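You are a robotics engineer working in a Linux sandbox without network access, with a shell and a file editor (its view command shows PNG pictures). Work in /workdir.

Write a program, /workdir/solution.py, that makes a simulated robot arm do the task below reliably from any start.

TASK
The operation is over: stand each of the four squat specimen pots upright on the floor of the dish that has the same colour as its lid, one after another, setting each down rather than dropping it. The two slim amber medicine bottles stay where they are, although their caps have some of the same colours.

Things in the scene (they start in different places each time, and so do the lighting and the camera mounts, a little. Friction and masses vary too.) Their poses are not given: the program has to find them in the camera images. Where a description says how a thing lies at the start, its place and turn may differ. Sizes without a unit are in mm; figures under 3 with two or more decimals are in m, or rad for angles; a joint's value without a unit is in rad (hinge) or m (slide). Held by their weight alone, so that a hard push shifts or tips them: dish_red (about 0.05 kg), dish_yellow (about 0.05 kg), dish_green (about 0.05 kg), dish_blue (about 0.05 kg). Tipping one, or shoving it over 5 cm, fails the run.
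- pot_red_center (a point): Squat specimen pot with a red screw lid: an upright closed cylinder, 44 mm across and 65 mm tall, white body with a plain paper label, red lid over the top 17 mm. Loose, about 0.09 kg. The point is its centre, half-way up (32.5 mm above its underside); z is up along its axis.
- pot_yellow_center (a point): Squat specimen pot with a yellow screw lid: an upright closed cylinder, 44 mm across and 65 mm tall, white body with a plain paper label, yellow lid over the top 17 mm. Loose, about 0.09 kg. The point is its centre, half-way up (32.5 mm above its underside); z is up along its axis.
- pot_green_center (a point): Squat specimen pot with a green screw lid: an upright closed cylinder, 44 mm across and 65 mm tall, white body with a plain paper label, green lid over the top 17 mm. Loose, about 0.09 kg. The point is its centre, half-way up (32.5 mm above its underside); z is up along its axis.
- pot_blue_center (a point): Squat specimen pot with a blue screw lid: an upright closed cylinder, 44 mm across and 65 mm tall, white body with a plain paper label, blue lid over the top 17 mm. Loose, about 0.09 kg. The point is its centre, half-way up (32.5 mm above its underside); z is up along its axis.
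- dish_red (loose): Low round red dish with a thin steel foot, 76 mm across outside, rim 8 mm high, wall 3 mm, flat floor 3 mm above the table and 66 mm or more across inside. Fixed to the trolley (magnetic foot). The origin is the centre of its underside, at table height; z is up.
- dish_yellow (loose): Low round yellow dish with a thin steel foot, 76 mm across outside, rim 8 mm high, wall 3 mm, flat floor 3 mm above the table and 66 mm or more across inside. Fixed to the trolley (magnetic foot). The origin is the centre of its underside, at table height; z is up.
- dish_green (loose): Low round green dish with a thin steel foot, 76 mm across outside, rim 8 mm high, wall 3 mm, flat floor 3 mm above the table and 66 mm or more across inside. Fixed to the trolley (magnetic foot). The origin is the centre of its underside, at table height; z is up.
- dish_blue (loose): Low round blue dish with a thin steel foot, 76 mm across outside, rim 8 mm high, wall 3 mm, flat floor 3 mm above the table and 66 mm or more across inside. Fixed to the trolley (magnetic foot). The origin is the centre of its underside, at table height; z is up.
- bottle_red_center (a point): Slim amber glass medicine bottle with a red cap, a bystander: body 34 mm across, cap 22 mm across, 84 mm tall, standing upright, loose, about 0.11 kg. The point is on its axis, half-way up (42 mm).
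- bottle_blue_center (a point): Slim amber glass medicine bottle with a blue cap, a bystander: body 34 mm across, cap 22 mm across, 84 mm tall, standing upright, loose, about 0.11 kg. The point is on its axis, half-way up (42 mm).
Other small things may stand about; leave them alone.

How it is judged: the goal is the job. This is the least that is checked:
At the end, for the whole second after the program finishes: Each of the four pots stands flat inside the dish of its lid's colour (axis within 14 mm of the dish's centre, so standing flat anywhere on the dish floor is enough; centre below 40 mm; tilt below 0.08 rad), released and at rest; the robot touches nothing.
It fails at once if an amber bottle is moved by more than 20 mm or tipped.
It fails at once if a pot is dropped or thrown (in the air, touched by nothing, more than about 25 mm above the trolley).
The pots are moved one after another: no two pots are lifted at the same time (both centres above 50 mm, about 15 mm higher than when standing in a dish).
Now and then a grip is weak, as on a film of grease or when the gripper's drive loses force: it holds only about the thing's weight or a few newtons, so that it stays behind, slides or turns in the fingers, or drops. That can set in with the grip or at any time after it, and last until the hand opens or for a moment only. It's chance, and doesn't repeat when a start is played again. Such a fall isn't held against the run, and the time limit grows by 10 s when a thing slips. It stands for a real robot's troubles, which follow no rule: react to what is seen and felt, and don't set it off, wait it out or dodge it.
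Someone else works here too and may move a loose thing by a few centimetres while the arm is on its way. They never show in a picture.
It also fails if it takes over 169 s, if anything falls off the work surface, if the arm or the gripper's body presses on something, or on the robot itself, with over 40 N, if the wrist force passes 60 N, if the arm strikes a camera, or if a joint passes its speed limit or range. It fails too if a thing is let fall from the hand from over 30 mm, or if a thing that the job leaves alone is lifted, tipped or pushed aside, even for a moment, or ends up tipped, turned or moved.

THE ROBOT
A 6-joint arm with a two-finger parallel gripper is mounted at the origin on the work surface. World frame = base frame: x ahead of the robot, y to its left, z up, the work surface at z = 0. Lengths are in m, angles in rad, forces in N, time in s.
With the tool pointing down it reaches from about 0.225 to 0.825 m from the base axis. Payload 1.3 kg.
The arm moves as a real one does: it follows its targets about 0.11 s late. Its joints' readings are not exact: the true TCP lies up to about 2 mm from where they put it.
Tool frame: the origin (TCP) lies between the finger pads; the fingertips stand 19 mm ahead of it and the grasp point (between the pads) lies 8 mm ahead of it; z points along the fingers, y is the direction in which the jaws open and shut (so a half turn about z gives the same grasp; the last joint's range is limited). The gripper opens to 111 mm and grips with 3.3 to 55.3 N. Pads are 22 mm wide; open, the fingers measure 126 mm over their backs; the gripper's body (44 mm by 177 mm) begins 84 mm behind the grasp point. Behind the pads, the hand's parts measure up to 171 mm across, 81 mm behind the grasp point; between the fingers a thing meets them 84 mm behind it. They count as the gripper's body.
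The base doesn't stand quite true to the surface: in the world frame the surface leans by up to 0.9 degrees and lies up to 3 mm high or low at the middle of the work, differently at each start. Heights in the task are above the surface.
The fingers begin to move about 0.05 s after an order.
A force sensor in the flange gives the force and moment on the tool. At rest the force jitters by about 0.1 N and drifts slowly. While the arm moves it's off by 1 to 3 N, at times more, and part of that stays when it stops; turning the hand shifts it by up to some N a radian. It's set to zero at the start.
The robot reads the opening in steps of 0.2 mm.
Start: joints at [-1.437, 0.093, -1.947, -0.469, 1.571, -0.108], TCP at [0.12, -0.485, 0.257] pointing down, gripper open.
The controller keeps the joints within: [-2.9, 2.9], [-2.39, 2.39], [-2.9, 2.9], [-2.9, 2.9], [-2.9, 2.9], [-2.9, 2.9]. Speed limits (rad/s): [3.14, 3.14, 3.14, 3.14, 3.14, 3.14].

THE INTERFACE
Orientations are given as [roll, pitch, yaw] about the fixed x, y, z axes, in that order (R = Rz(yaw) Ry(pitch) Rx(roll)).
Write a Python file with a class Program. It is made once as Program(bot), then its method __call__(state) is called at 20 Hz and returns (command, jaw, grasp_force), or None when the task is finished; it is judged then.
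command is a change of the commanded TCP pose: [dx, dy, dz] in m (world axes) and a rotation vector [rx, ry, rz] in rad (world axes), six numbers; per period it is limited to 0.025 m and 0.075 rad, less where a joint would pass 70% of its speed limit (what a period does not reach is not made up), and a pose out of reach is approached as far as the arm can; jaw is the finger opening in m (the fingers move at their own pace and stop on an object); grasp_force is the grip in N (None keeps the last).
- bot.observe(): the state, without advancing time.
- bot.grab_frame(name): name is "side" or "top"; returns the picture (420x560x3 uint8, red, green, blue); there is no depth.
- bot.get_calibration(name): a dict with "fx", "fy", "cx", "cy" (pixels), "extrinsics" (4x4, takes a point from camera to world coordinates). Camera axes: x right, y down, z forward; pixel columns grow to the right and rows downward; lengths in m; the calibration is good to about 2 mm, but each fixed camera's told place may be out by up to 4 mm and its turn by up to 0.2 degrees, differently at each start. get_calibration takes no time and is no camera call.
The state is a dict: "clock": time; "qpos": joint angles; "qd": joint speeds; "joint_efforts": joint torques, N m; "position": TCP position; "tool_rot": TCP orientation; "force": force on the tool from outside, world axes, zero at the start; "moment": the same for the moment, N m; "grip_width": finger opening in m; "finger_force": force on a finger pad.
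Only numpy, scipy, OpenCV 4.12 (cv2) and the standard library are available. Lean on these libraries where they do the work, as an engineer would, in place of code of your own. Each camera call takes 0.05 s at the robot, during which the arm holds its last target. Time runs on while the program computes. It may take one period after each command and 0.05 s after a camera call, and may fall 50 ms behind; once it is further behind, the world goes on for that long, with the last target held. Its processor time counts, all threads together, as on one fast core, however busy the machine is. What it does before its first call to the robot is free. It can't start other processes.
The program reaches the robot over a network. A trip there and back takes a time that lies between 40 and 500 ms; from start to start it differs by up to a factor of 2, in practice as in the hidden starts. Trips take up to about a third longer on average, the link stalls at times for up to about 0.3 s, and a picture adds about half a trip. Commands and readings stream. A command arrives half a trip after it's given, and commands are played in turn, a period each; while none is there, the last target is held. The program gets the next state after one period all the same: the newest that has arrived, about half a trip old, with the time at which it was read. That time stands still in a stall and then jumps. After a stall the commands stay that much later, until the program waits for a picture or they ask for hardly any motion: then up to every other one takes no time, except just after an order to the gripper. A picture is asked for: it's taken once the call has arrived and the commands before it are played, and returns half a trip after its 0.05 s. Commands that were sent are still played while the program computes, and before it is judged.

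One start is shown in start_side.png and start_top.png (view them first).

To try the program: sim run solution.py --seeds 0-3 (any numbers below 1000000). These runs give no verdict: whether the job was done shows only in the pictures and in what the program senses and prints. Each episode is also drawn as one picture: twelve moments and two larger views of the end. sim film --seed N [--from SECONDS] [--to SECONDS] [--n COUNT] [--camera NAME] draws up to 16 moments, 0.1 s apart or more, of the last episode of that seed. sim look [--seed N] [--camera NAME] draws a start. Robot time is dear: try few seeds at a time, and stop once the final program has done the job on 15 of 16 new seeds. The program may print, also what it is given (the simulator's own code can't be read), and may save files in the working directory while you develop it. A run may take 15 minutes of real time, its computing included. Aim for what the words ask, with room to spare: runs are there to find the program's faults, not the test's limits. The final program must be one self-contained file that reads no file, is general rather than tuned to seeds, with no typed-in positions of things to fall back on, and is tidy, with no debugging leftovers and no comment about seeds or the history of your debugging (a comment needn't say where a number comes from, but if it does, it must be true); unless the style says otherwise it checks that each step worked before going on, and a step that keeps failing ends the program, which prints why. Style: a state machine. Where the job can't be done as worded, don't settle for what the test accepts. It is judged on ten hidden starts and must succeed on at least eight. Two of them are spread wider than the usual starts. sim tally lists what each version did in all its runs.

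View /workdir/start_side.png

View /workdir/start_top.png

```bash
cd /workdir; ls -la; sim --help; sim run --help; sim look --help; sim film --help; nproc; python3 -V
```

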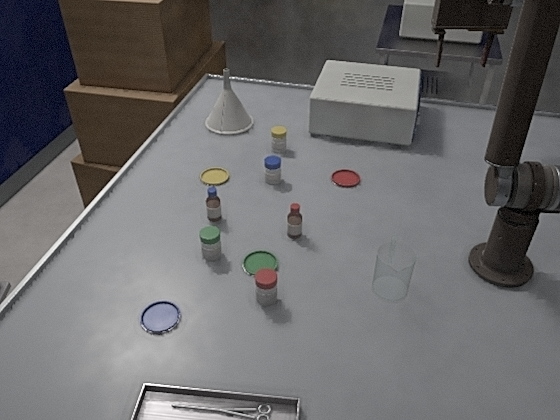

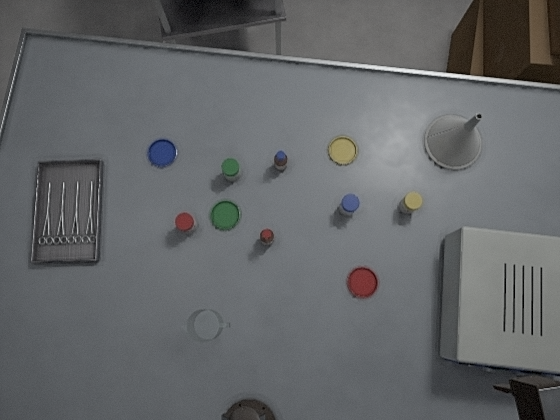

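```text
total 628
drwxr-xr-x  3 agent agent   4096 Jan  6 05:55 .
drwxr-xr-x 23 root  root    4096 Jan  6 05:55 ..
drwxr-xr-x  2 agent agent   4096 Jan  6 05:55 pics
-rw-r--r--  1 agent agent 333825 Jan  1  1970 start_side.png
-rw-r--r--  1 agent agent 293799 Jan  1  1970 start_top.png
usage: sim [-h] {run,look,film,tally} ...

positional arguments:
  {run,look,film,tally}

options:
  -h, --help            show this help message and exit
usage: sim run [-h] [--seeds SEEDS] [--film] program

positional arguments:
  program

options:
  -h, --help     show this help message and exit
  --seeds SEEDS
  --film
usage: sim look [-h] [--seed SEED] [--camera CAMERA]

options:
  -h, --help       show this help message and exit
  --seed SEED
  --camera CAMERA
usage: sim film [-h] [--seed SEED] [--from START] [--to STOP] [--n N]
                [--camera CAMERA]

options:
  -h, --help       show this help message and exit
  --seed SEED
  --from START
  --to STOP
  --n N
  --camera CAMERA
4
Python 3.13.15
```

```bash
cd /workdir; sim look --seed 1; ls pics; mkdir -p data; cat > probe.py <<'E'
import numpy as np, cv2, pickle, time, os
class Program:
    def __init__(s,bot):
        s.bot=bot
    def __call__(s,state):
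        b=s.bot
        d={'state':state}
        for n in('side','top'):
            d[n]=[b.grab_frame(n) for _ in range(2)]; d['c'+n]=b.get_calibration(n)
        print(state,d['cside'],d['ctop'],b.observe()['clock'])
        i=len(os.listdir('/workdir/data'))
        pickle.dump(d,open('/workdir/data/%d.pkl'%i,'wb'))
        return None
E
sim run probe.py --seeds 0-1; ls data pics; sim tally
```

```text
picture: /workdir/pics/look_1.png
look_1.png
seed 0: ran (2.7 s)
  peaks (forces smoothed over 0.04 s; joint_speed as a share of its limit): {'wrist_N': 0.05, 'joint_speed': 0.0}
  printed:
    {'clock': 0.0, 'qpos': array([-1.43603827,  0.09281788, -1.95407302, -0.45948864,  1.57382393,
           -0.10764881]), 'qd': array([ 0.00047499, -0.0012006 , -0.00196782, -0.00130842, -0.00224252,
           -0.00030687]), 'joint_efforts': array([-1.75120289e-02, -1.63651376e+01,  8.00724782e+00, -1.59482433e+00,
           -4.18674542e-04,  3.07719095e-03]), 'position': array([ 0.12001274, -0.48086502,  0.25282737]), 'tool_rot': array([-3.13679827,  0.01618452, -1.3283758 ]), 'force': array([0., 0., 0.]), 'moment': array([-7.59758902e-05, -1.06900505e-03,  6.46652271e-04]), 'finger_force': 0.0, 'grip_width': 0.1111} {'fx': 505.0545715079317, 'fy': 505.0545715079317, 'cx': 275.88223754251374, 'cy': 210.87596381085552, 'extrinsics': array([[-0.95478415, -0.18959461,  0.22900023,  0.2517778 ],
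           [-0.29702538,  0.57523142, -0.76215795,  0.83793663],
           [ 0.01277291, -0.79571521, -0.60553625,  0.75169802],
           [ 0.        ,  0.        ,  0.        ,  1.        ]])} {'fx': 477.1651888291554, 'fy': 477.1651888291554, 'cx': 280.69624332525103, 'cy': 210.935235358944, 'extrinsics': array([[-0.02280398, -0.9742948 ,  0.22411967,  0.2558385 ],
           [-0.99968531,  0.02456615,  0.00507706, -0.04254382],
           [-0.01045231, -0.22393337, -0.97454841,  1.17210704],
           [ 0.        ,  0.        ,  0.        ,  1.        ]])} 1.2833
seed 1: ran (2.96 s)
  peaks (forces smoothed over 0.04 s; joint_speed as a share of its limit): {'wrist_N': 1.72, 'joint_speed': 0.02}
  printed:
    {'clock': 0.0, 'qpos': array([-1.4409369 ,  0.10402   , -1.95403569, -0.45938049,  1.56486747,
           -0.10758723]), 'qd': array([ 0.00538856, -0.03812573,  0.04996033, -0.06282831,  0.00928004,
            0.00125461]), 'joint_efforts': array([ 1.42374152e-01, -1.06689391e+01,  8.12409454e+00, -1.82515774e+00,
            1.12081412e-02,  7.15164113e-03]), 'position': array([ 0.11589917, -0.4821649 ,  0.24730905]), 'tool_rot': array([ 3.13869247,  0.02835428, -1.33330814]), 'force': array([0., 0., 0.]), 'moment': array([0.01239038, 0.00825977, 0.00466883]), 'finger_force': 0.0, 'grip_width': 0.1111} {'fx': 505.0545715079317, 'fy': 505.0545715079317, 'cx': 275.88223754251374, 'cy': 210.87596381085552, 'extrinsics': array([[-0.96299496, -0.15953569,  0.21723046,  0.26050026],
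           [-0.26945773,  0.5871333 , -0.76332628,  0.85934125],
           [-0.00576545, -0.79361379, -0.60839454,  0.75814851],
           [ 0.        ,  0.        ,  0.        ,  1.        ]])} {'fx': 477.1651888291554, 'fy': 477.1651888291554, 'cx': 280.69624332525103, 'cy': 210.935235358944, 'extrinsics': array([[-0.03878929, -0.97481313,  0.21962412,  0.25533511],
           [-0.99922089,  0.0394411 , -0.00141774, -0.02195855],
           [-0.00728019, -0.219508  , -0.97558354,  1.19519134],
           [ 0.        ,  0.        ,  0.        ,  1.        ]])} 1.5417
2 run
data:
0.pkl
1.pkl

pics:
look_1.png
version 1, probe.py: 2 runs, on seeds 0-1; peak wrist force 2 N, highest fall 0 mm, largest shift of a thing to be left alone 0 mm
The program as it stands hasn't run.
```

```bash
cd /workdir; for s in 2 3 4 5 6 7; do sim look --seed $s; done; python3 -c "
import cv2;print(cv2.imread('pics/look_1.png').shape)"
```

View /workdir/pics/look_1.png

```text
picture: /workdir/pics/look_2.png
picture: /workdir/pics/look_3.png
picture: /workdir/pics/look_4.png
picture: /workdir/pics/look_5.png
picture: /workdir/pics/look_6.png
picture: /workdir/pics/look_7.png
(420, 560, 3)
```

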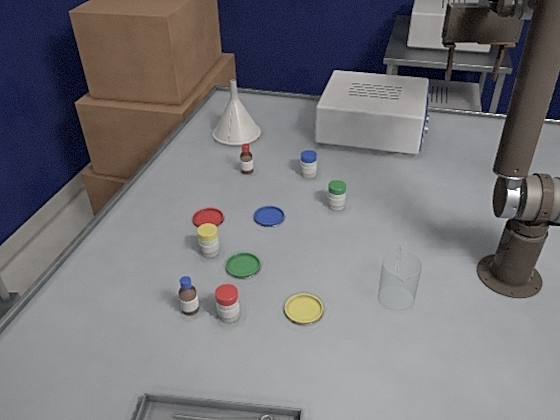

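```bash
cd /workdir; for s in 2 3 4 5 6 7; do mv pics/look_$s.png pics/s$s.png; sim look --seed $s --camera top;  mv pics/look_$s*.png pics/t$s.png; done; python3 -c "
import cv2,numpy as np
r=lambda p:cv2.imread('pics/%s.png'%p)
cv2.imwrite('pics/m.png',np.vstack([np.hstack([r(c+str(s)) for s in ss]) for ss in((2,3,4),(5,6,7)) for c in 'st']))
import pickle
o=[]
for i in (0,1):
  d=pickle.load(open('data/%d.pkl'%i,'rb'))
  o.append(np.hstack([cv2.resize(d[n][0][y:y+220,120:440,::-1],None,fx=3,fy=3,interpolation=cv2.INTER_CUBIC) for n,y in(('side',120),('top',110))]))
  print(np.std(d['top'][0].astype(float)-d['top'][1]))
cv2.imwrite('pics/z.png',np.vstack(o))
"
```

View /workdir/pics/m.png

View /workdir/pics/z.png

```text
picture: /workdir/pics/look_8.png
picture: /workdir/pics/look_9.png
picture: /workdir/pics/look_10.png
picture: /workdir/pics/look_11.png
picture: /workdir/pics/look_12.png
picture: /workdir/pics/look_13.png
mv: cannot stat 'pics/look_2*.png': No such file or directory
mv: cannot stat 'pics/look_3*.png': No such file or directory
mv: cannot stat 'pics/look_4*.png': No such file or directory
mv: cannot stat 'pics/look_5*.png': No such file or directory
mv: cannot stat 'pics/look_6*.png': No such file or directory
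mv: cannot stat 'pics/look_7*.png': No such file or directory
[ WARN:0@0.049] global loadsave.cpp:275 findDecoder imread_('pics/t2.png'): can't open/read file: check file path/integrity
[ WARN:0@0.049] global loadsave.cpp:275 findDecoder imread_('pics/t3.png'): can't open/read file: check file path/integrity
[ WARN:0@0.049] global loadsave.cpp:275 findDecoder imread_('pics/t4.png'): can't open/read file: check file path/integrity
[ WARN:0@0.080] global loadsave.cpp:275 findDecoder imread_('pics/t5.png'): can't open/read file: check file path/integrity
[ WARN:0@0.080] global loadsave.cpp:275 findDecoder imread_('pics/t6.png'): can't open/read file: check file path/integrity
[ WARN:0@0.080] global loadsave.cpp:275 findDecoder imread_('pics/t7.png'): can't open/read file: check file path/integrity
Traceback (most recent call last):
  File "<string>", line 4, in <module>
    cv2.imwrite('pics/m.png',np.vstack([np.hstack([r(c+str(s)) for s in ss]) for ss in((2,3,4),(5,6,7)) for c in 'st']))
                             ~~~~~~~~~^^^^^^^^^^^^^^^^^^^^^^^^^^^^^^^^^^^^^^^^^^^^^^^^^^^^^^^^^^^^^^^^^^^^^^^^^^^^^^^^^
ValueError: all the input arrays must have same number of dimensions, but the array at index 0 has 3 dimension(s) and the array at index 1 has 2 dimension(s)
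```

```text
The path /workdir/pics/m.png does not exist. Please provide a valid path.
```

```text
The path /workdir/pics/z.png does not exist. Please provide a valid path.
```

```bash
cd /workdir; for s in 2 3 4 5 6 7; do mv pics/look_$((s+6)).png pics/t$s.png; done; python3 -c "
import cv2,numpy as np
r=lambda p:cv2.imread('pics/%s.png'%p)
cv2.imwrite('pics/m.png',np.vstack([np.hstack([r(c+str(s)) for s in ss]) for ss in((2,3,4),(5,6,7)) for c in 'st']))
import pickle
o=[]
for i in (0,1):
  d=pickle.load(open('data/%d.pkl'%i,'rb'))
  o.append(np.hstack([cv2.resize(d[n][0][y:y+220,120:440,::-1],None,fx=3,fy=3,interpolation=cv2.INTER_CUBIC) for n,y in(('side',120),('top',110))]))
  print(np.std(d['top'][0].astype(float)-d['top'][1]))
cv2.imwrite('pics/z.png',np.vstack(o))
"
```

View /workdir/pics/m.png

View /workdir/pics/z.png

```text
2.7660270829779323
2.6456902354335066
```

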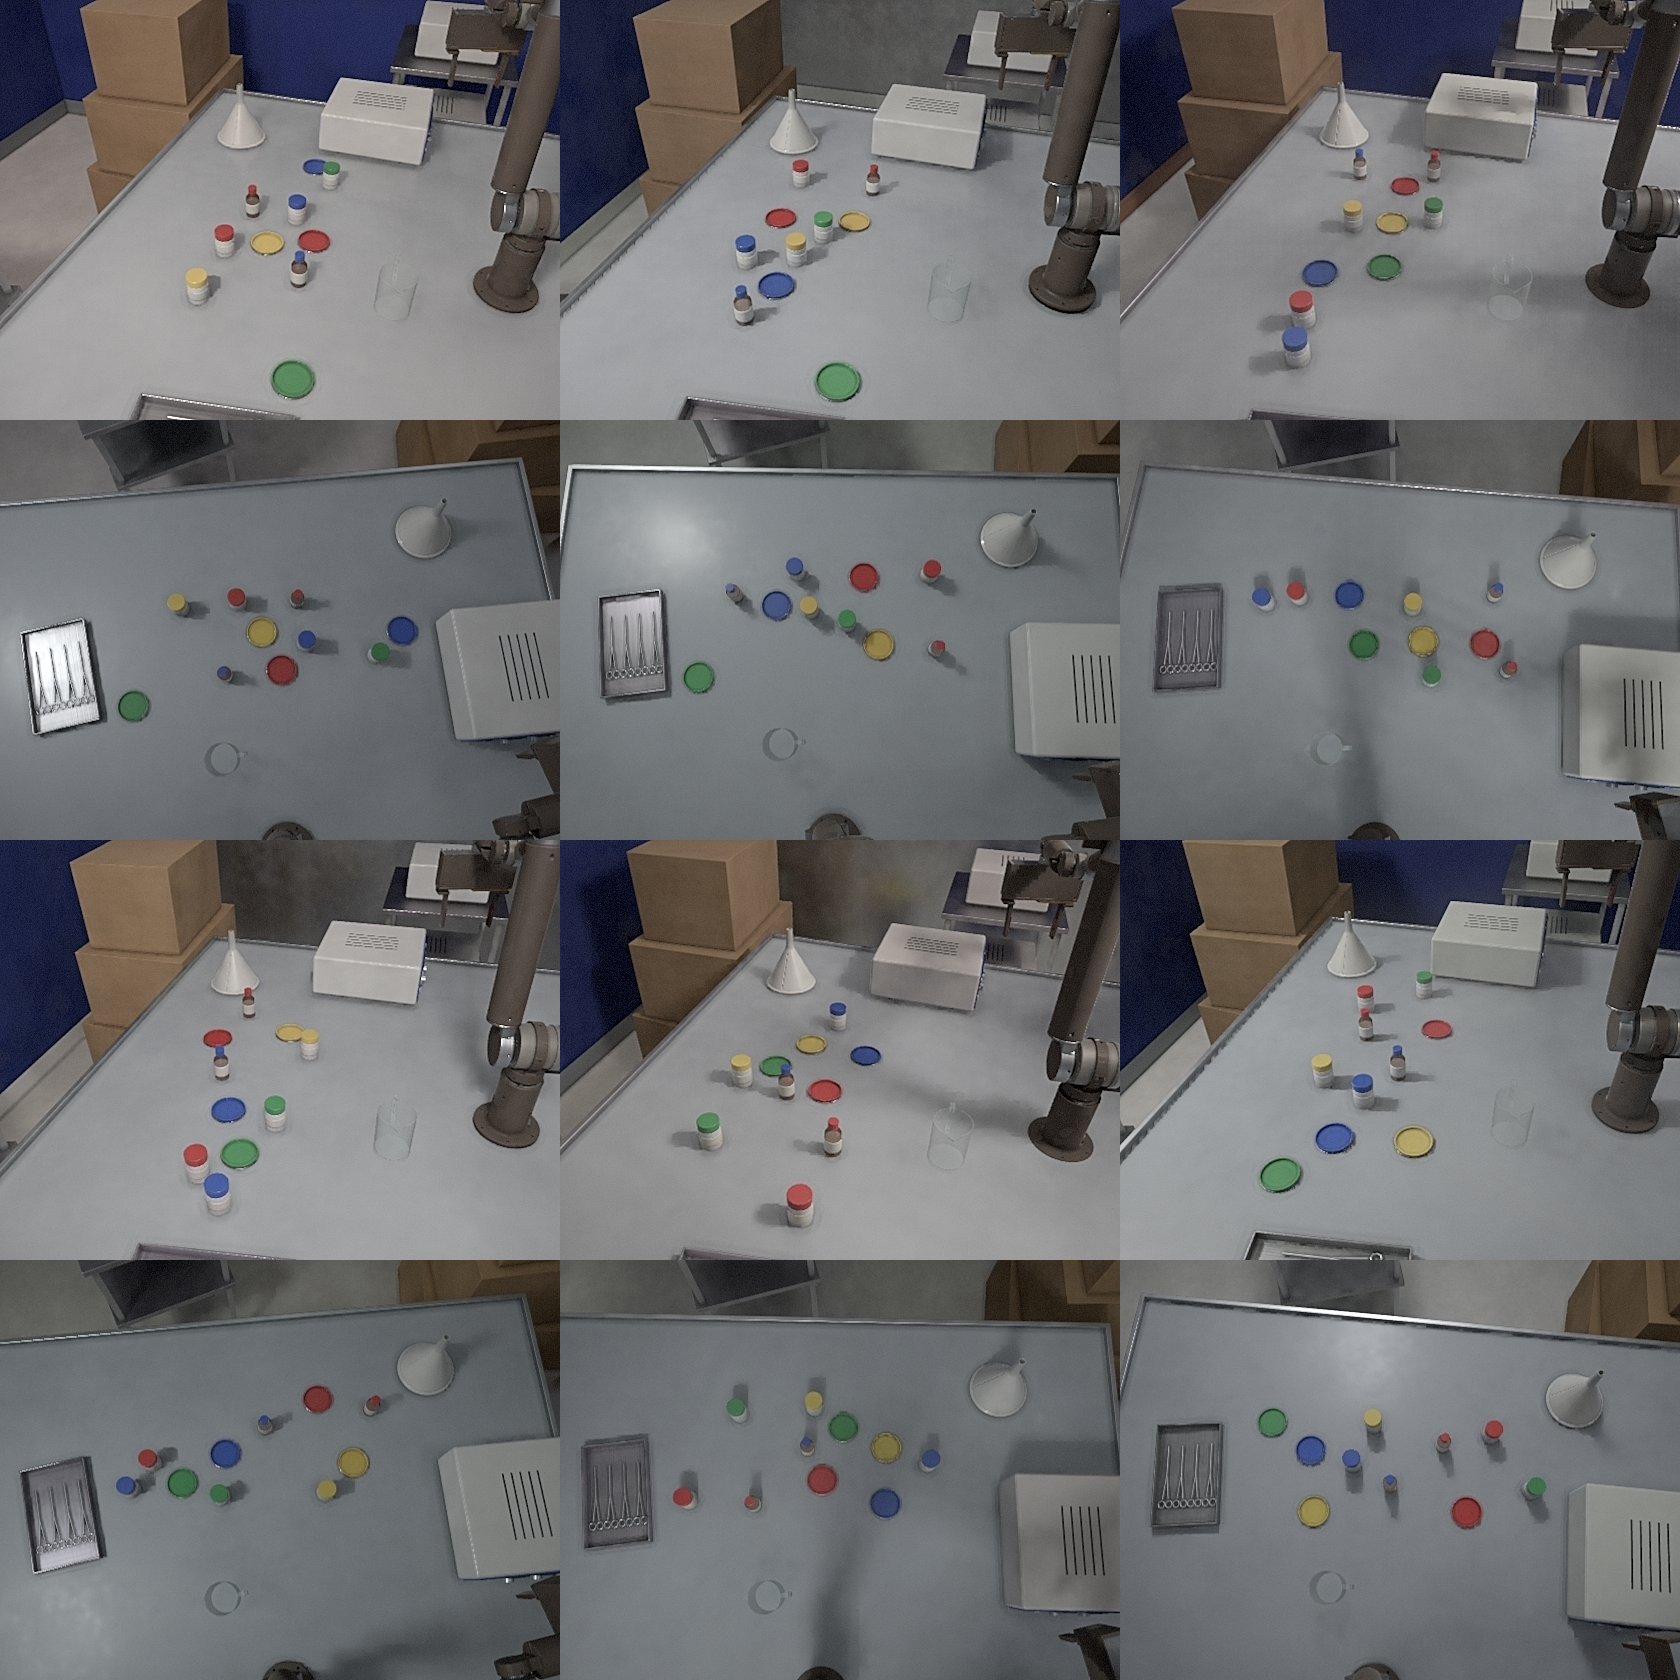

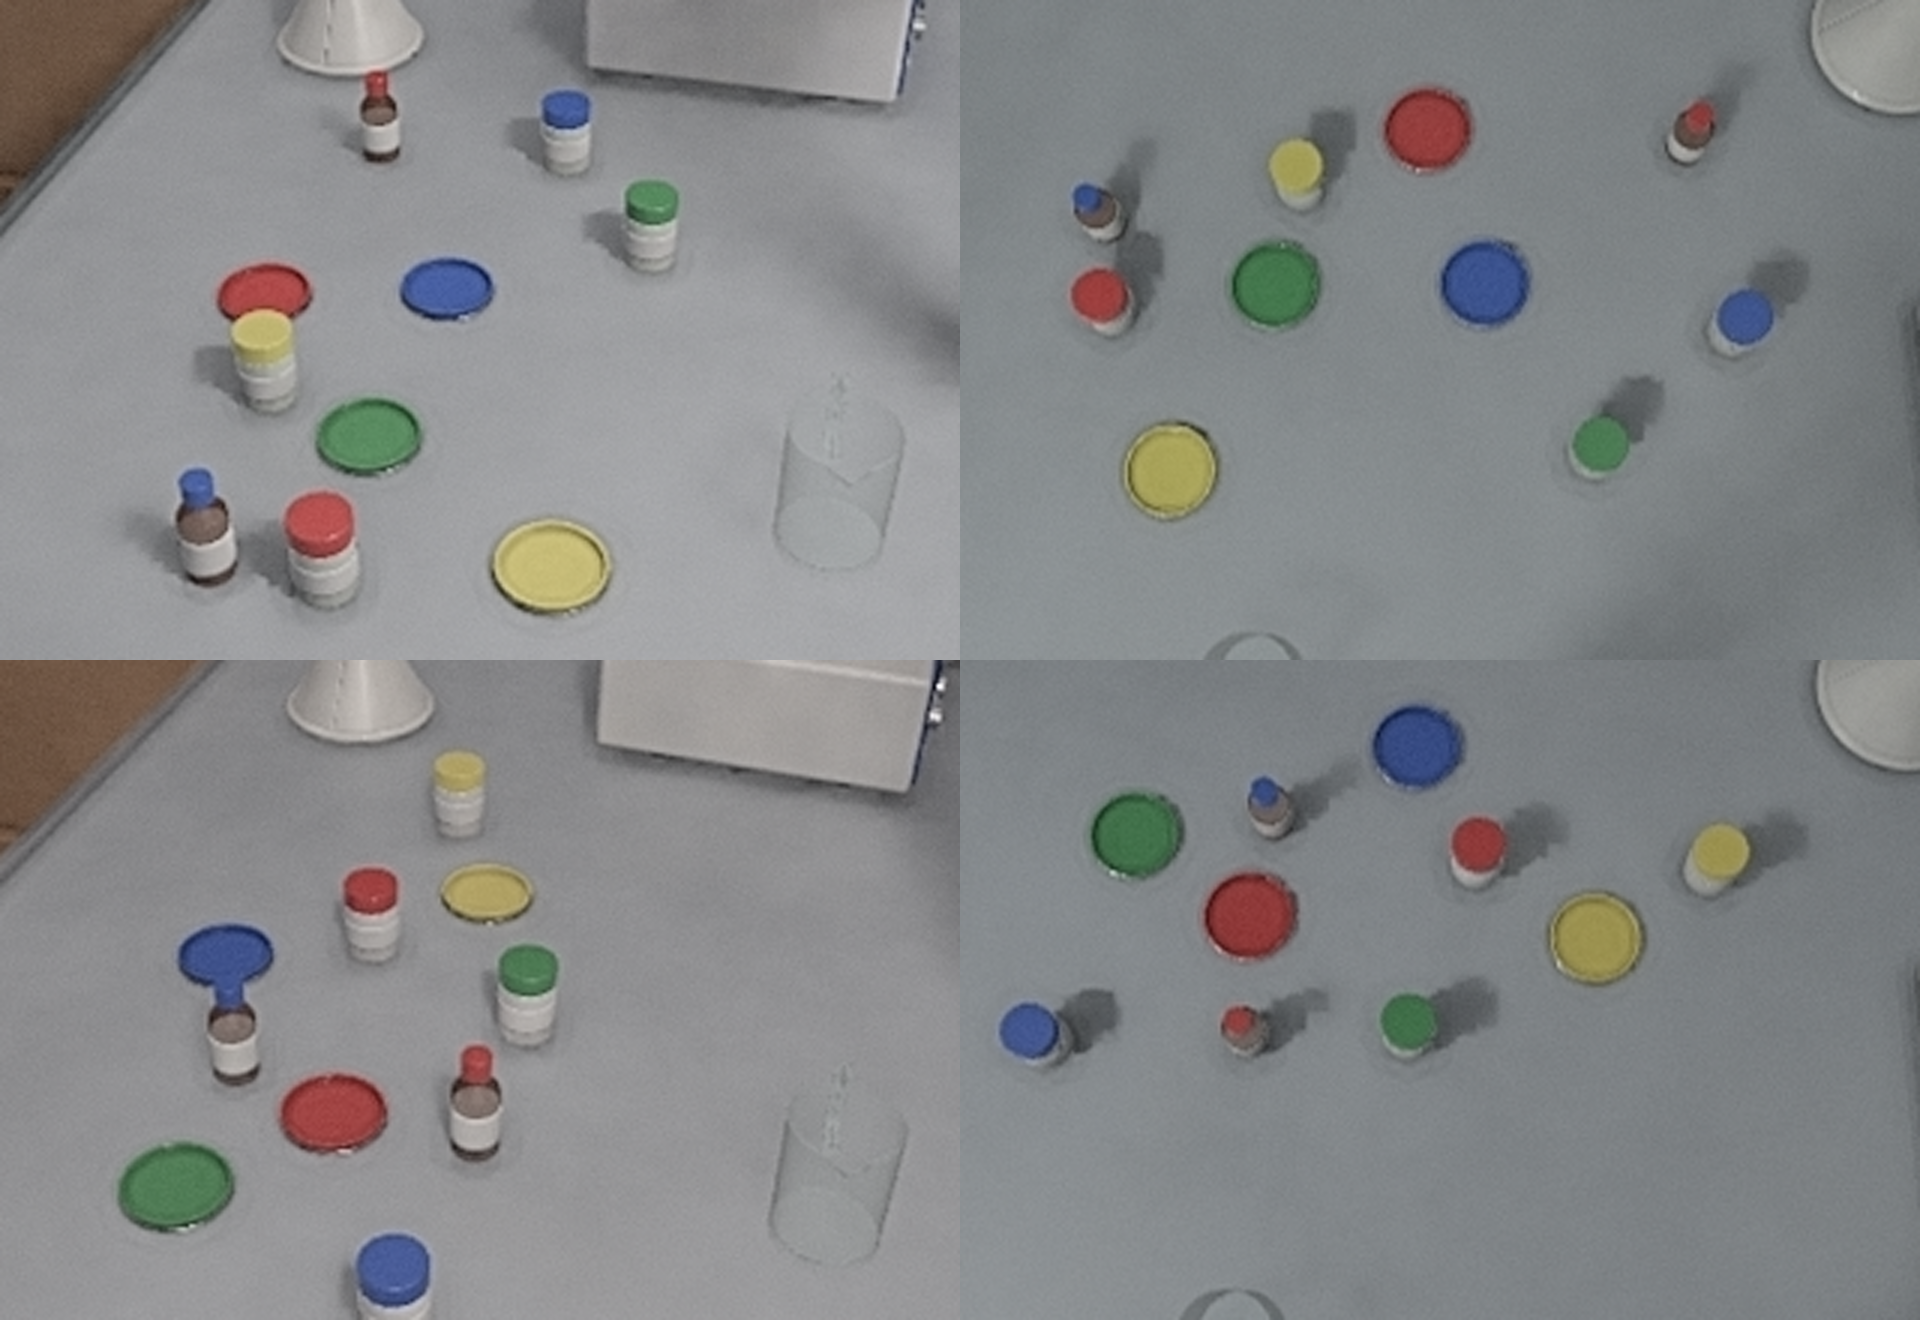

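```bash
cd /workdir; cat > t0.py <<'E'
import cv2,numpy as np,pickle
d=pickle.load(open('data/0.pkl','rb'))
def ray(c,u,v):
    E=c['extrinsics'];r=E[:3,:3]@[(u-c['cx'])/c['fx'],(v-c['cy'])/c['fy'],1];return E[:3,3],r
def at(c,u,v,z):
    o,r=ray(c,u,v);return o+r*(z-o[2])/r[2]
cs=d['cside']
b=at(cs,317,146,0);print('box corner',b,at(cs,420,154,0),[ (z,at(cs,317,106,z).round(3)) for z in(.1,.12,.14)])
print('beaker',at(cs,397,295,0),[ (z,at(cs,402,262,z).round(3)) for z in(.08,.1,.12)])
print('funnel',at(cs,236,133,0),[ (z,at(cs,233,81,z).round(3)) for z in(.14,.16,.18)])
ims=[cv2.imread('pics/%s%d.png'%(c,s)) for s in range(2,8) for c in 'st']+[cv2.imread('start_side.png'),cv2.imread('start_top.png')]
for im in ims:
    lab=cv2.cvtColor(im.astype(np.float32)/255,cv2.COLOR_BGR2Lab)
    C=np.hypot(lab[...,1],lab[...,2]);m=(C>14).astype(np.uint8);m[:130]=0
    m=cv2.erode(m,np.ones((3,3)))
    n,l,st,ce=cv2.connectedComponentsWithStats(m)
    o=[]
    for i in range(1,n):
        if st[i,4]>10:
            L,a,b=np.median(lab[l==i],0);o.append((int(np.degrees(np.arctan2(b,a))%360),int(np.hypot(a,b)),int(L),int(st[i,4])))
    print(sorted(o), np.median(lab[300:400,250:400].reshape(-1,3),0).round())
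cv2.imwrite('pics/z.png',cv2.resize(cv2.imread('pics/s6.png')[:130,400:],None,fx=5,fy=5,interpolation=cv2.INTER_CUBIC))
E
python3 t0.py
```

View /workdir/pics/z.png

```text
box corner [ 0.49878345 -0.42789019  0.        ] [ 0.20284552 -0.46038021  0.        ] [(0.1, array([ 0.515, -0.485,  0.1  ])), (0.12, array([ 0.508, -0.444,  0.12 ])), (0.14, array([ 0.5  , -0.403,  0.14 ]))]
beaker [2.19342186e-01 1.13265436e-01 1.11022302e-16] [(0.08, array([0.222, 0.102, 0.08 ])), (0.1, array([0.223, 0.124, 0.1  ])), (0.12, array([0.224, 0.146, 0.12 ]))]
funnel [ 0.7568156 -0.4406158  0.       ] [(0.14, array([ 0.781, -0.505,  0.14 ])), (0.16, array([ 0.764, -0.461,  0.16 ])), (0.18, array([ 0.747, -0.417,  0.18 ]))]
[(26, 38, 41, 223), (27, 29, 36, 59), (27, 40, 40, 475), (66, 17, 42, 3250), (89, 32, 72, 302), (89, 34, 69, 494), (144, 30, 52, 1096), (145, 26, 46, 108), (286, 30, 37, 63), (287, 32, 35, 194), (287, 33, 35, 166), (292, 20, 9, 12), (293, 22, 10, 46)] [66.  0.  0.]
[(24, 26, 28, 28), (25, 30, 28, 554), (25, 30, 29, 168), (93, 31, 52, 542), (94, 30, 55, 179), (147, 23, 40, 548), (147, 24, 34, 170), (286, 26, 29, 34), (287, 30, 26, 190), (288, 30, 24, 552)] [44. -1. -3.]
[(25, 29, 37, 38), (25, 35, 38, 125), (26, 40, 40, 383), (68, 14, 39, 91), (69, 14, 38, 14), (69, 14, 41, 1034), (88, 30, 68, 217), (88, 31, 64, 368), (146, 29, 53, 185), (146, 31, 55, 1168), (284, 28, 36, 81), (285, 32, 38, 227), (285, 33, 38, 644), (290, 19, 11, 5694)] [63. -0. -1.]
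[(25, 28, 31, 40), (26, 34, 31, 176), (26, 35, 32, 509), (90, 31, 53, 561), (91, 30, 58, 183), (146, 29, 46, 574), (147, 30, 43, 184), (283, 20, 44, 16), (284, 26, 36, 524), (284, 28, 35, 169)] [47. -1. -2.]
[(23, 24, 38, 30), (24, 33, 42, 335), (25, 32, 36, 293), (89, 28, 59, 388), (90, 26, 63, 163), (145, 20, 42, 450), (146, 22, 44, 116), (284, 23, 37, 23), (284, 25, 35, 553), (284, 28, 40, 393), (292, 19, 9, 447)] [59.  0. -1.]
[(25, 27, 34, 39), (25, 30, 35, 535), (26, 34, 36, 187), (93, 31, 53, 548), (94, 32, 57, 192), (146, 25, 36, 505), (147, 25, 40, 168), (283, 27, 35, 34), (284, 29, 28, 523), (284, 30, 35, 195)] [53. -1. -2.]
[(25, 31, 34, 39), (26, 39, 36, 392), (26, 41, 43, 374), (71, 16, 42, 3903), (90, 32, 65, 487), (146, 31, 52, 249), (146, 32, 53, 748), (286, 38, 40, 437), (287, 38, 38, 597), (290, 21, 12, 6736)] [66.  0. -1.]
[(25, 27, 27, 35), (25, 30, 29, 430), (26, 33, 32, 186), (93, 30, 49, 554), (94, 30, 51, 195), (148, 28, 39, 189), (148, 28, 40, 548), (285, 26, 28, 33), (285, 31, 32, 212), (286, 32, 28, 572)] [46. -1. -2.]
[(25, 32, 43, 98), (26, 39, 46, 477), (26, 40, 41, 523), (92, 30, 58, 328), (92, 31, 66, 212), (145, 27, 46, 279), (145, 29, 51, 292), (286, 27, 34, 42), (286, 28, 30, 116), (286, 30, 30, 343), (292, 21, 13, 3122)] [66.  1. -0.]
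[(24, 28, 36, 41), (24, 30, 32, 543), (25, 35, 33, 210), (96, 25, 46, 502), (97, 29, 53, 184), (147, 23, 37, 465), (148, 24, 41, 168), (284, 23, 30, 24), (285, 22, 27, 542), (285, 25, 29, 177)] [46. -1. -2.]
[(23, 30, 38, 37), (24, 34, 42, 127), (24, 34, 42, 337), (73, 14, 35, 32), (74, 14, 41, 36), (75, 14, 37, 131), (75, 14, 38, 28), (95, 31, 66, 783), (96, 30, 70, 209), (146, 29, 54, 892), (147, 23, 50, 86), (285, 27, 36, 46), (286, 34, 38, 262), (286, 37, 40, 783), (290, 15, 7, 16), (290, 16, 9, 2354)] [61. -1. -1.]
[(23, 29, 37, 37), (25, 36, 37, 189), (26, 37, 34, 612), (96, 32, 57, 611), (97, 29, 62, 174), (148, 27, 46, 494), (148, 28, 42, 190), (286, 28, 34, 37), (286, 32, 36, 200), (287, 35, 34, 596)] [47. -1. -3.]
[(22, 23, 41, 23), (24, 25, 42, 232), (24, 30, 39, 279), (95, 28, 66, 277), (96, 24, 63, 49), (146, 19, 53, 137), (146, 20, 48, 365), (284, 21, 43, 23), (284, 27, 37, 116), (285, 14, 59, 43), (290, 17, 9, 1394)] [54.  0. -1.]
[(24, 25, 32, 36), (24, 29, 31, 177), (25, 31, 30, 589), (97, 25, 60, 481), (98, 25, 60, 174), (147, 24, 38, 509), (147, 24, 39, 162), (284, 24, 33, 30), (284, 24, 39, 174), (286, 30, 28, 519)] [44. -1. -2.]
```

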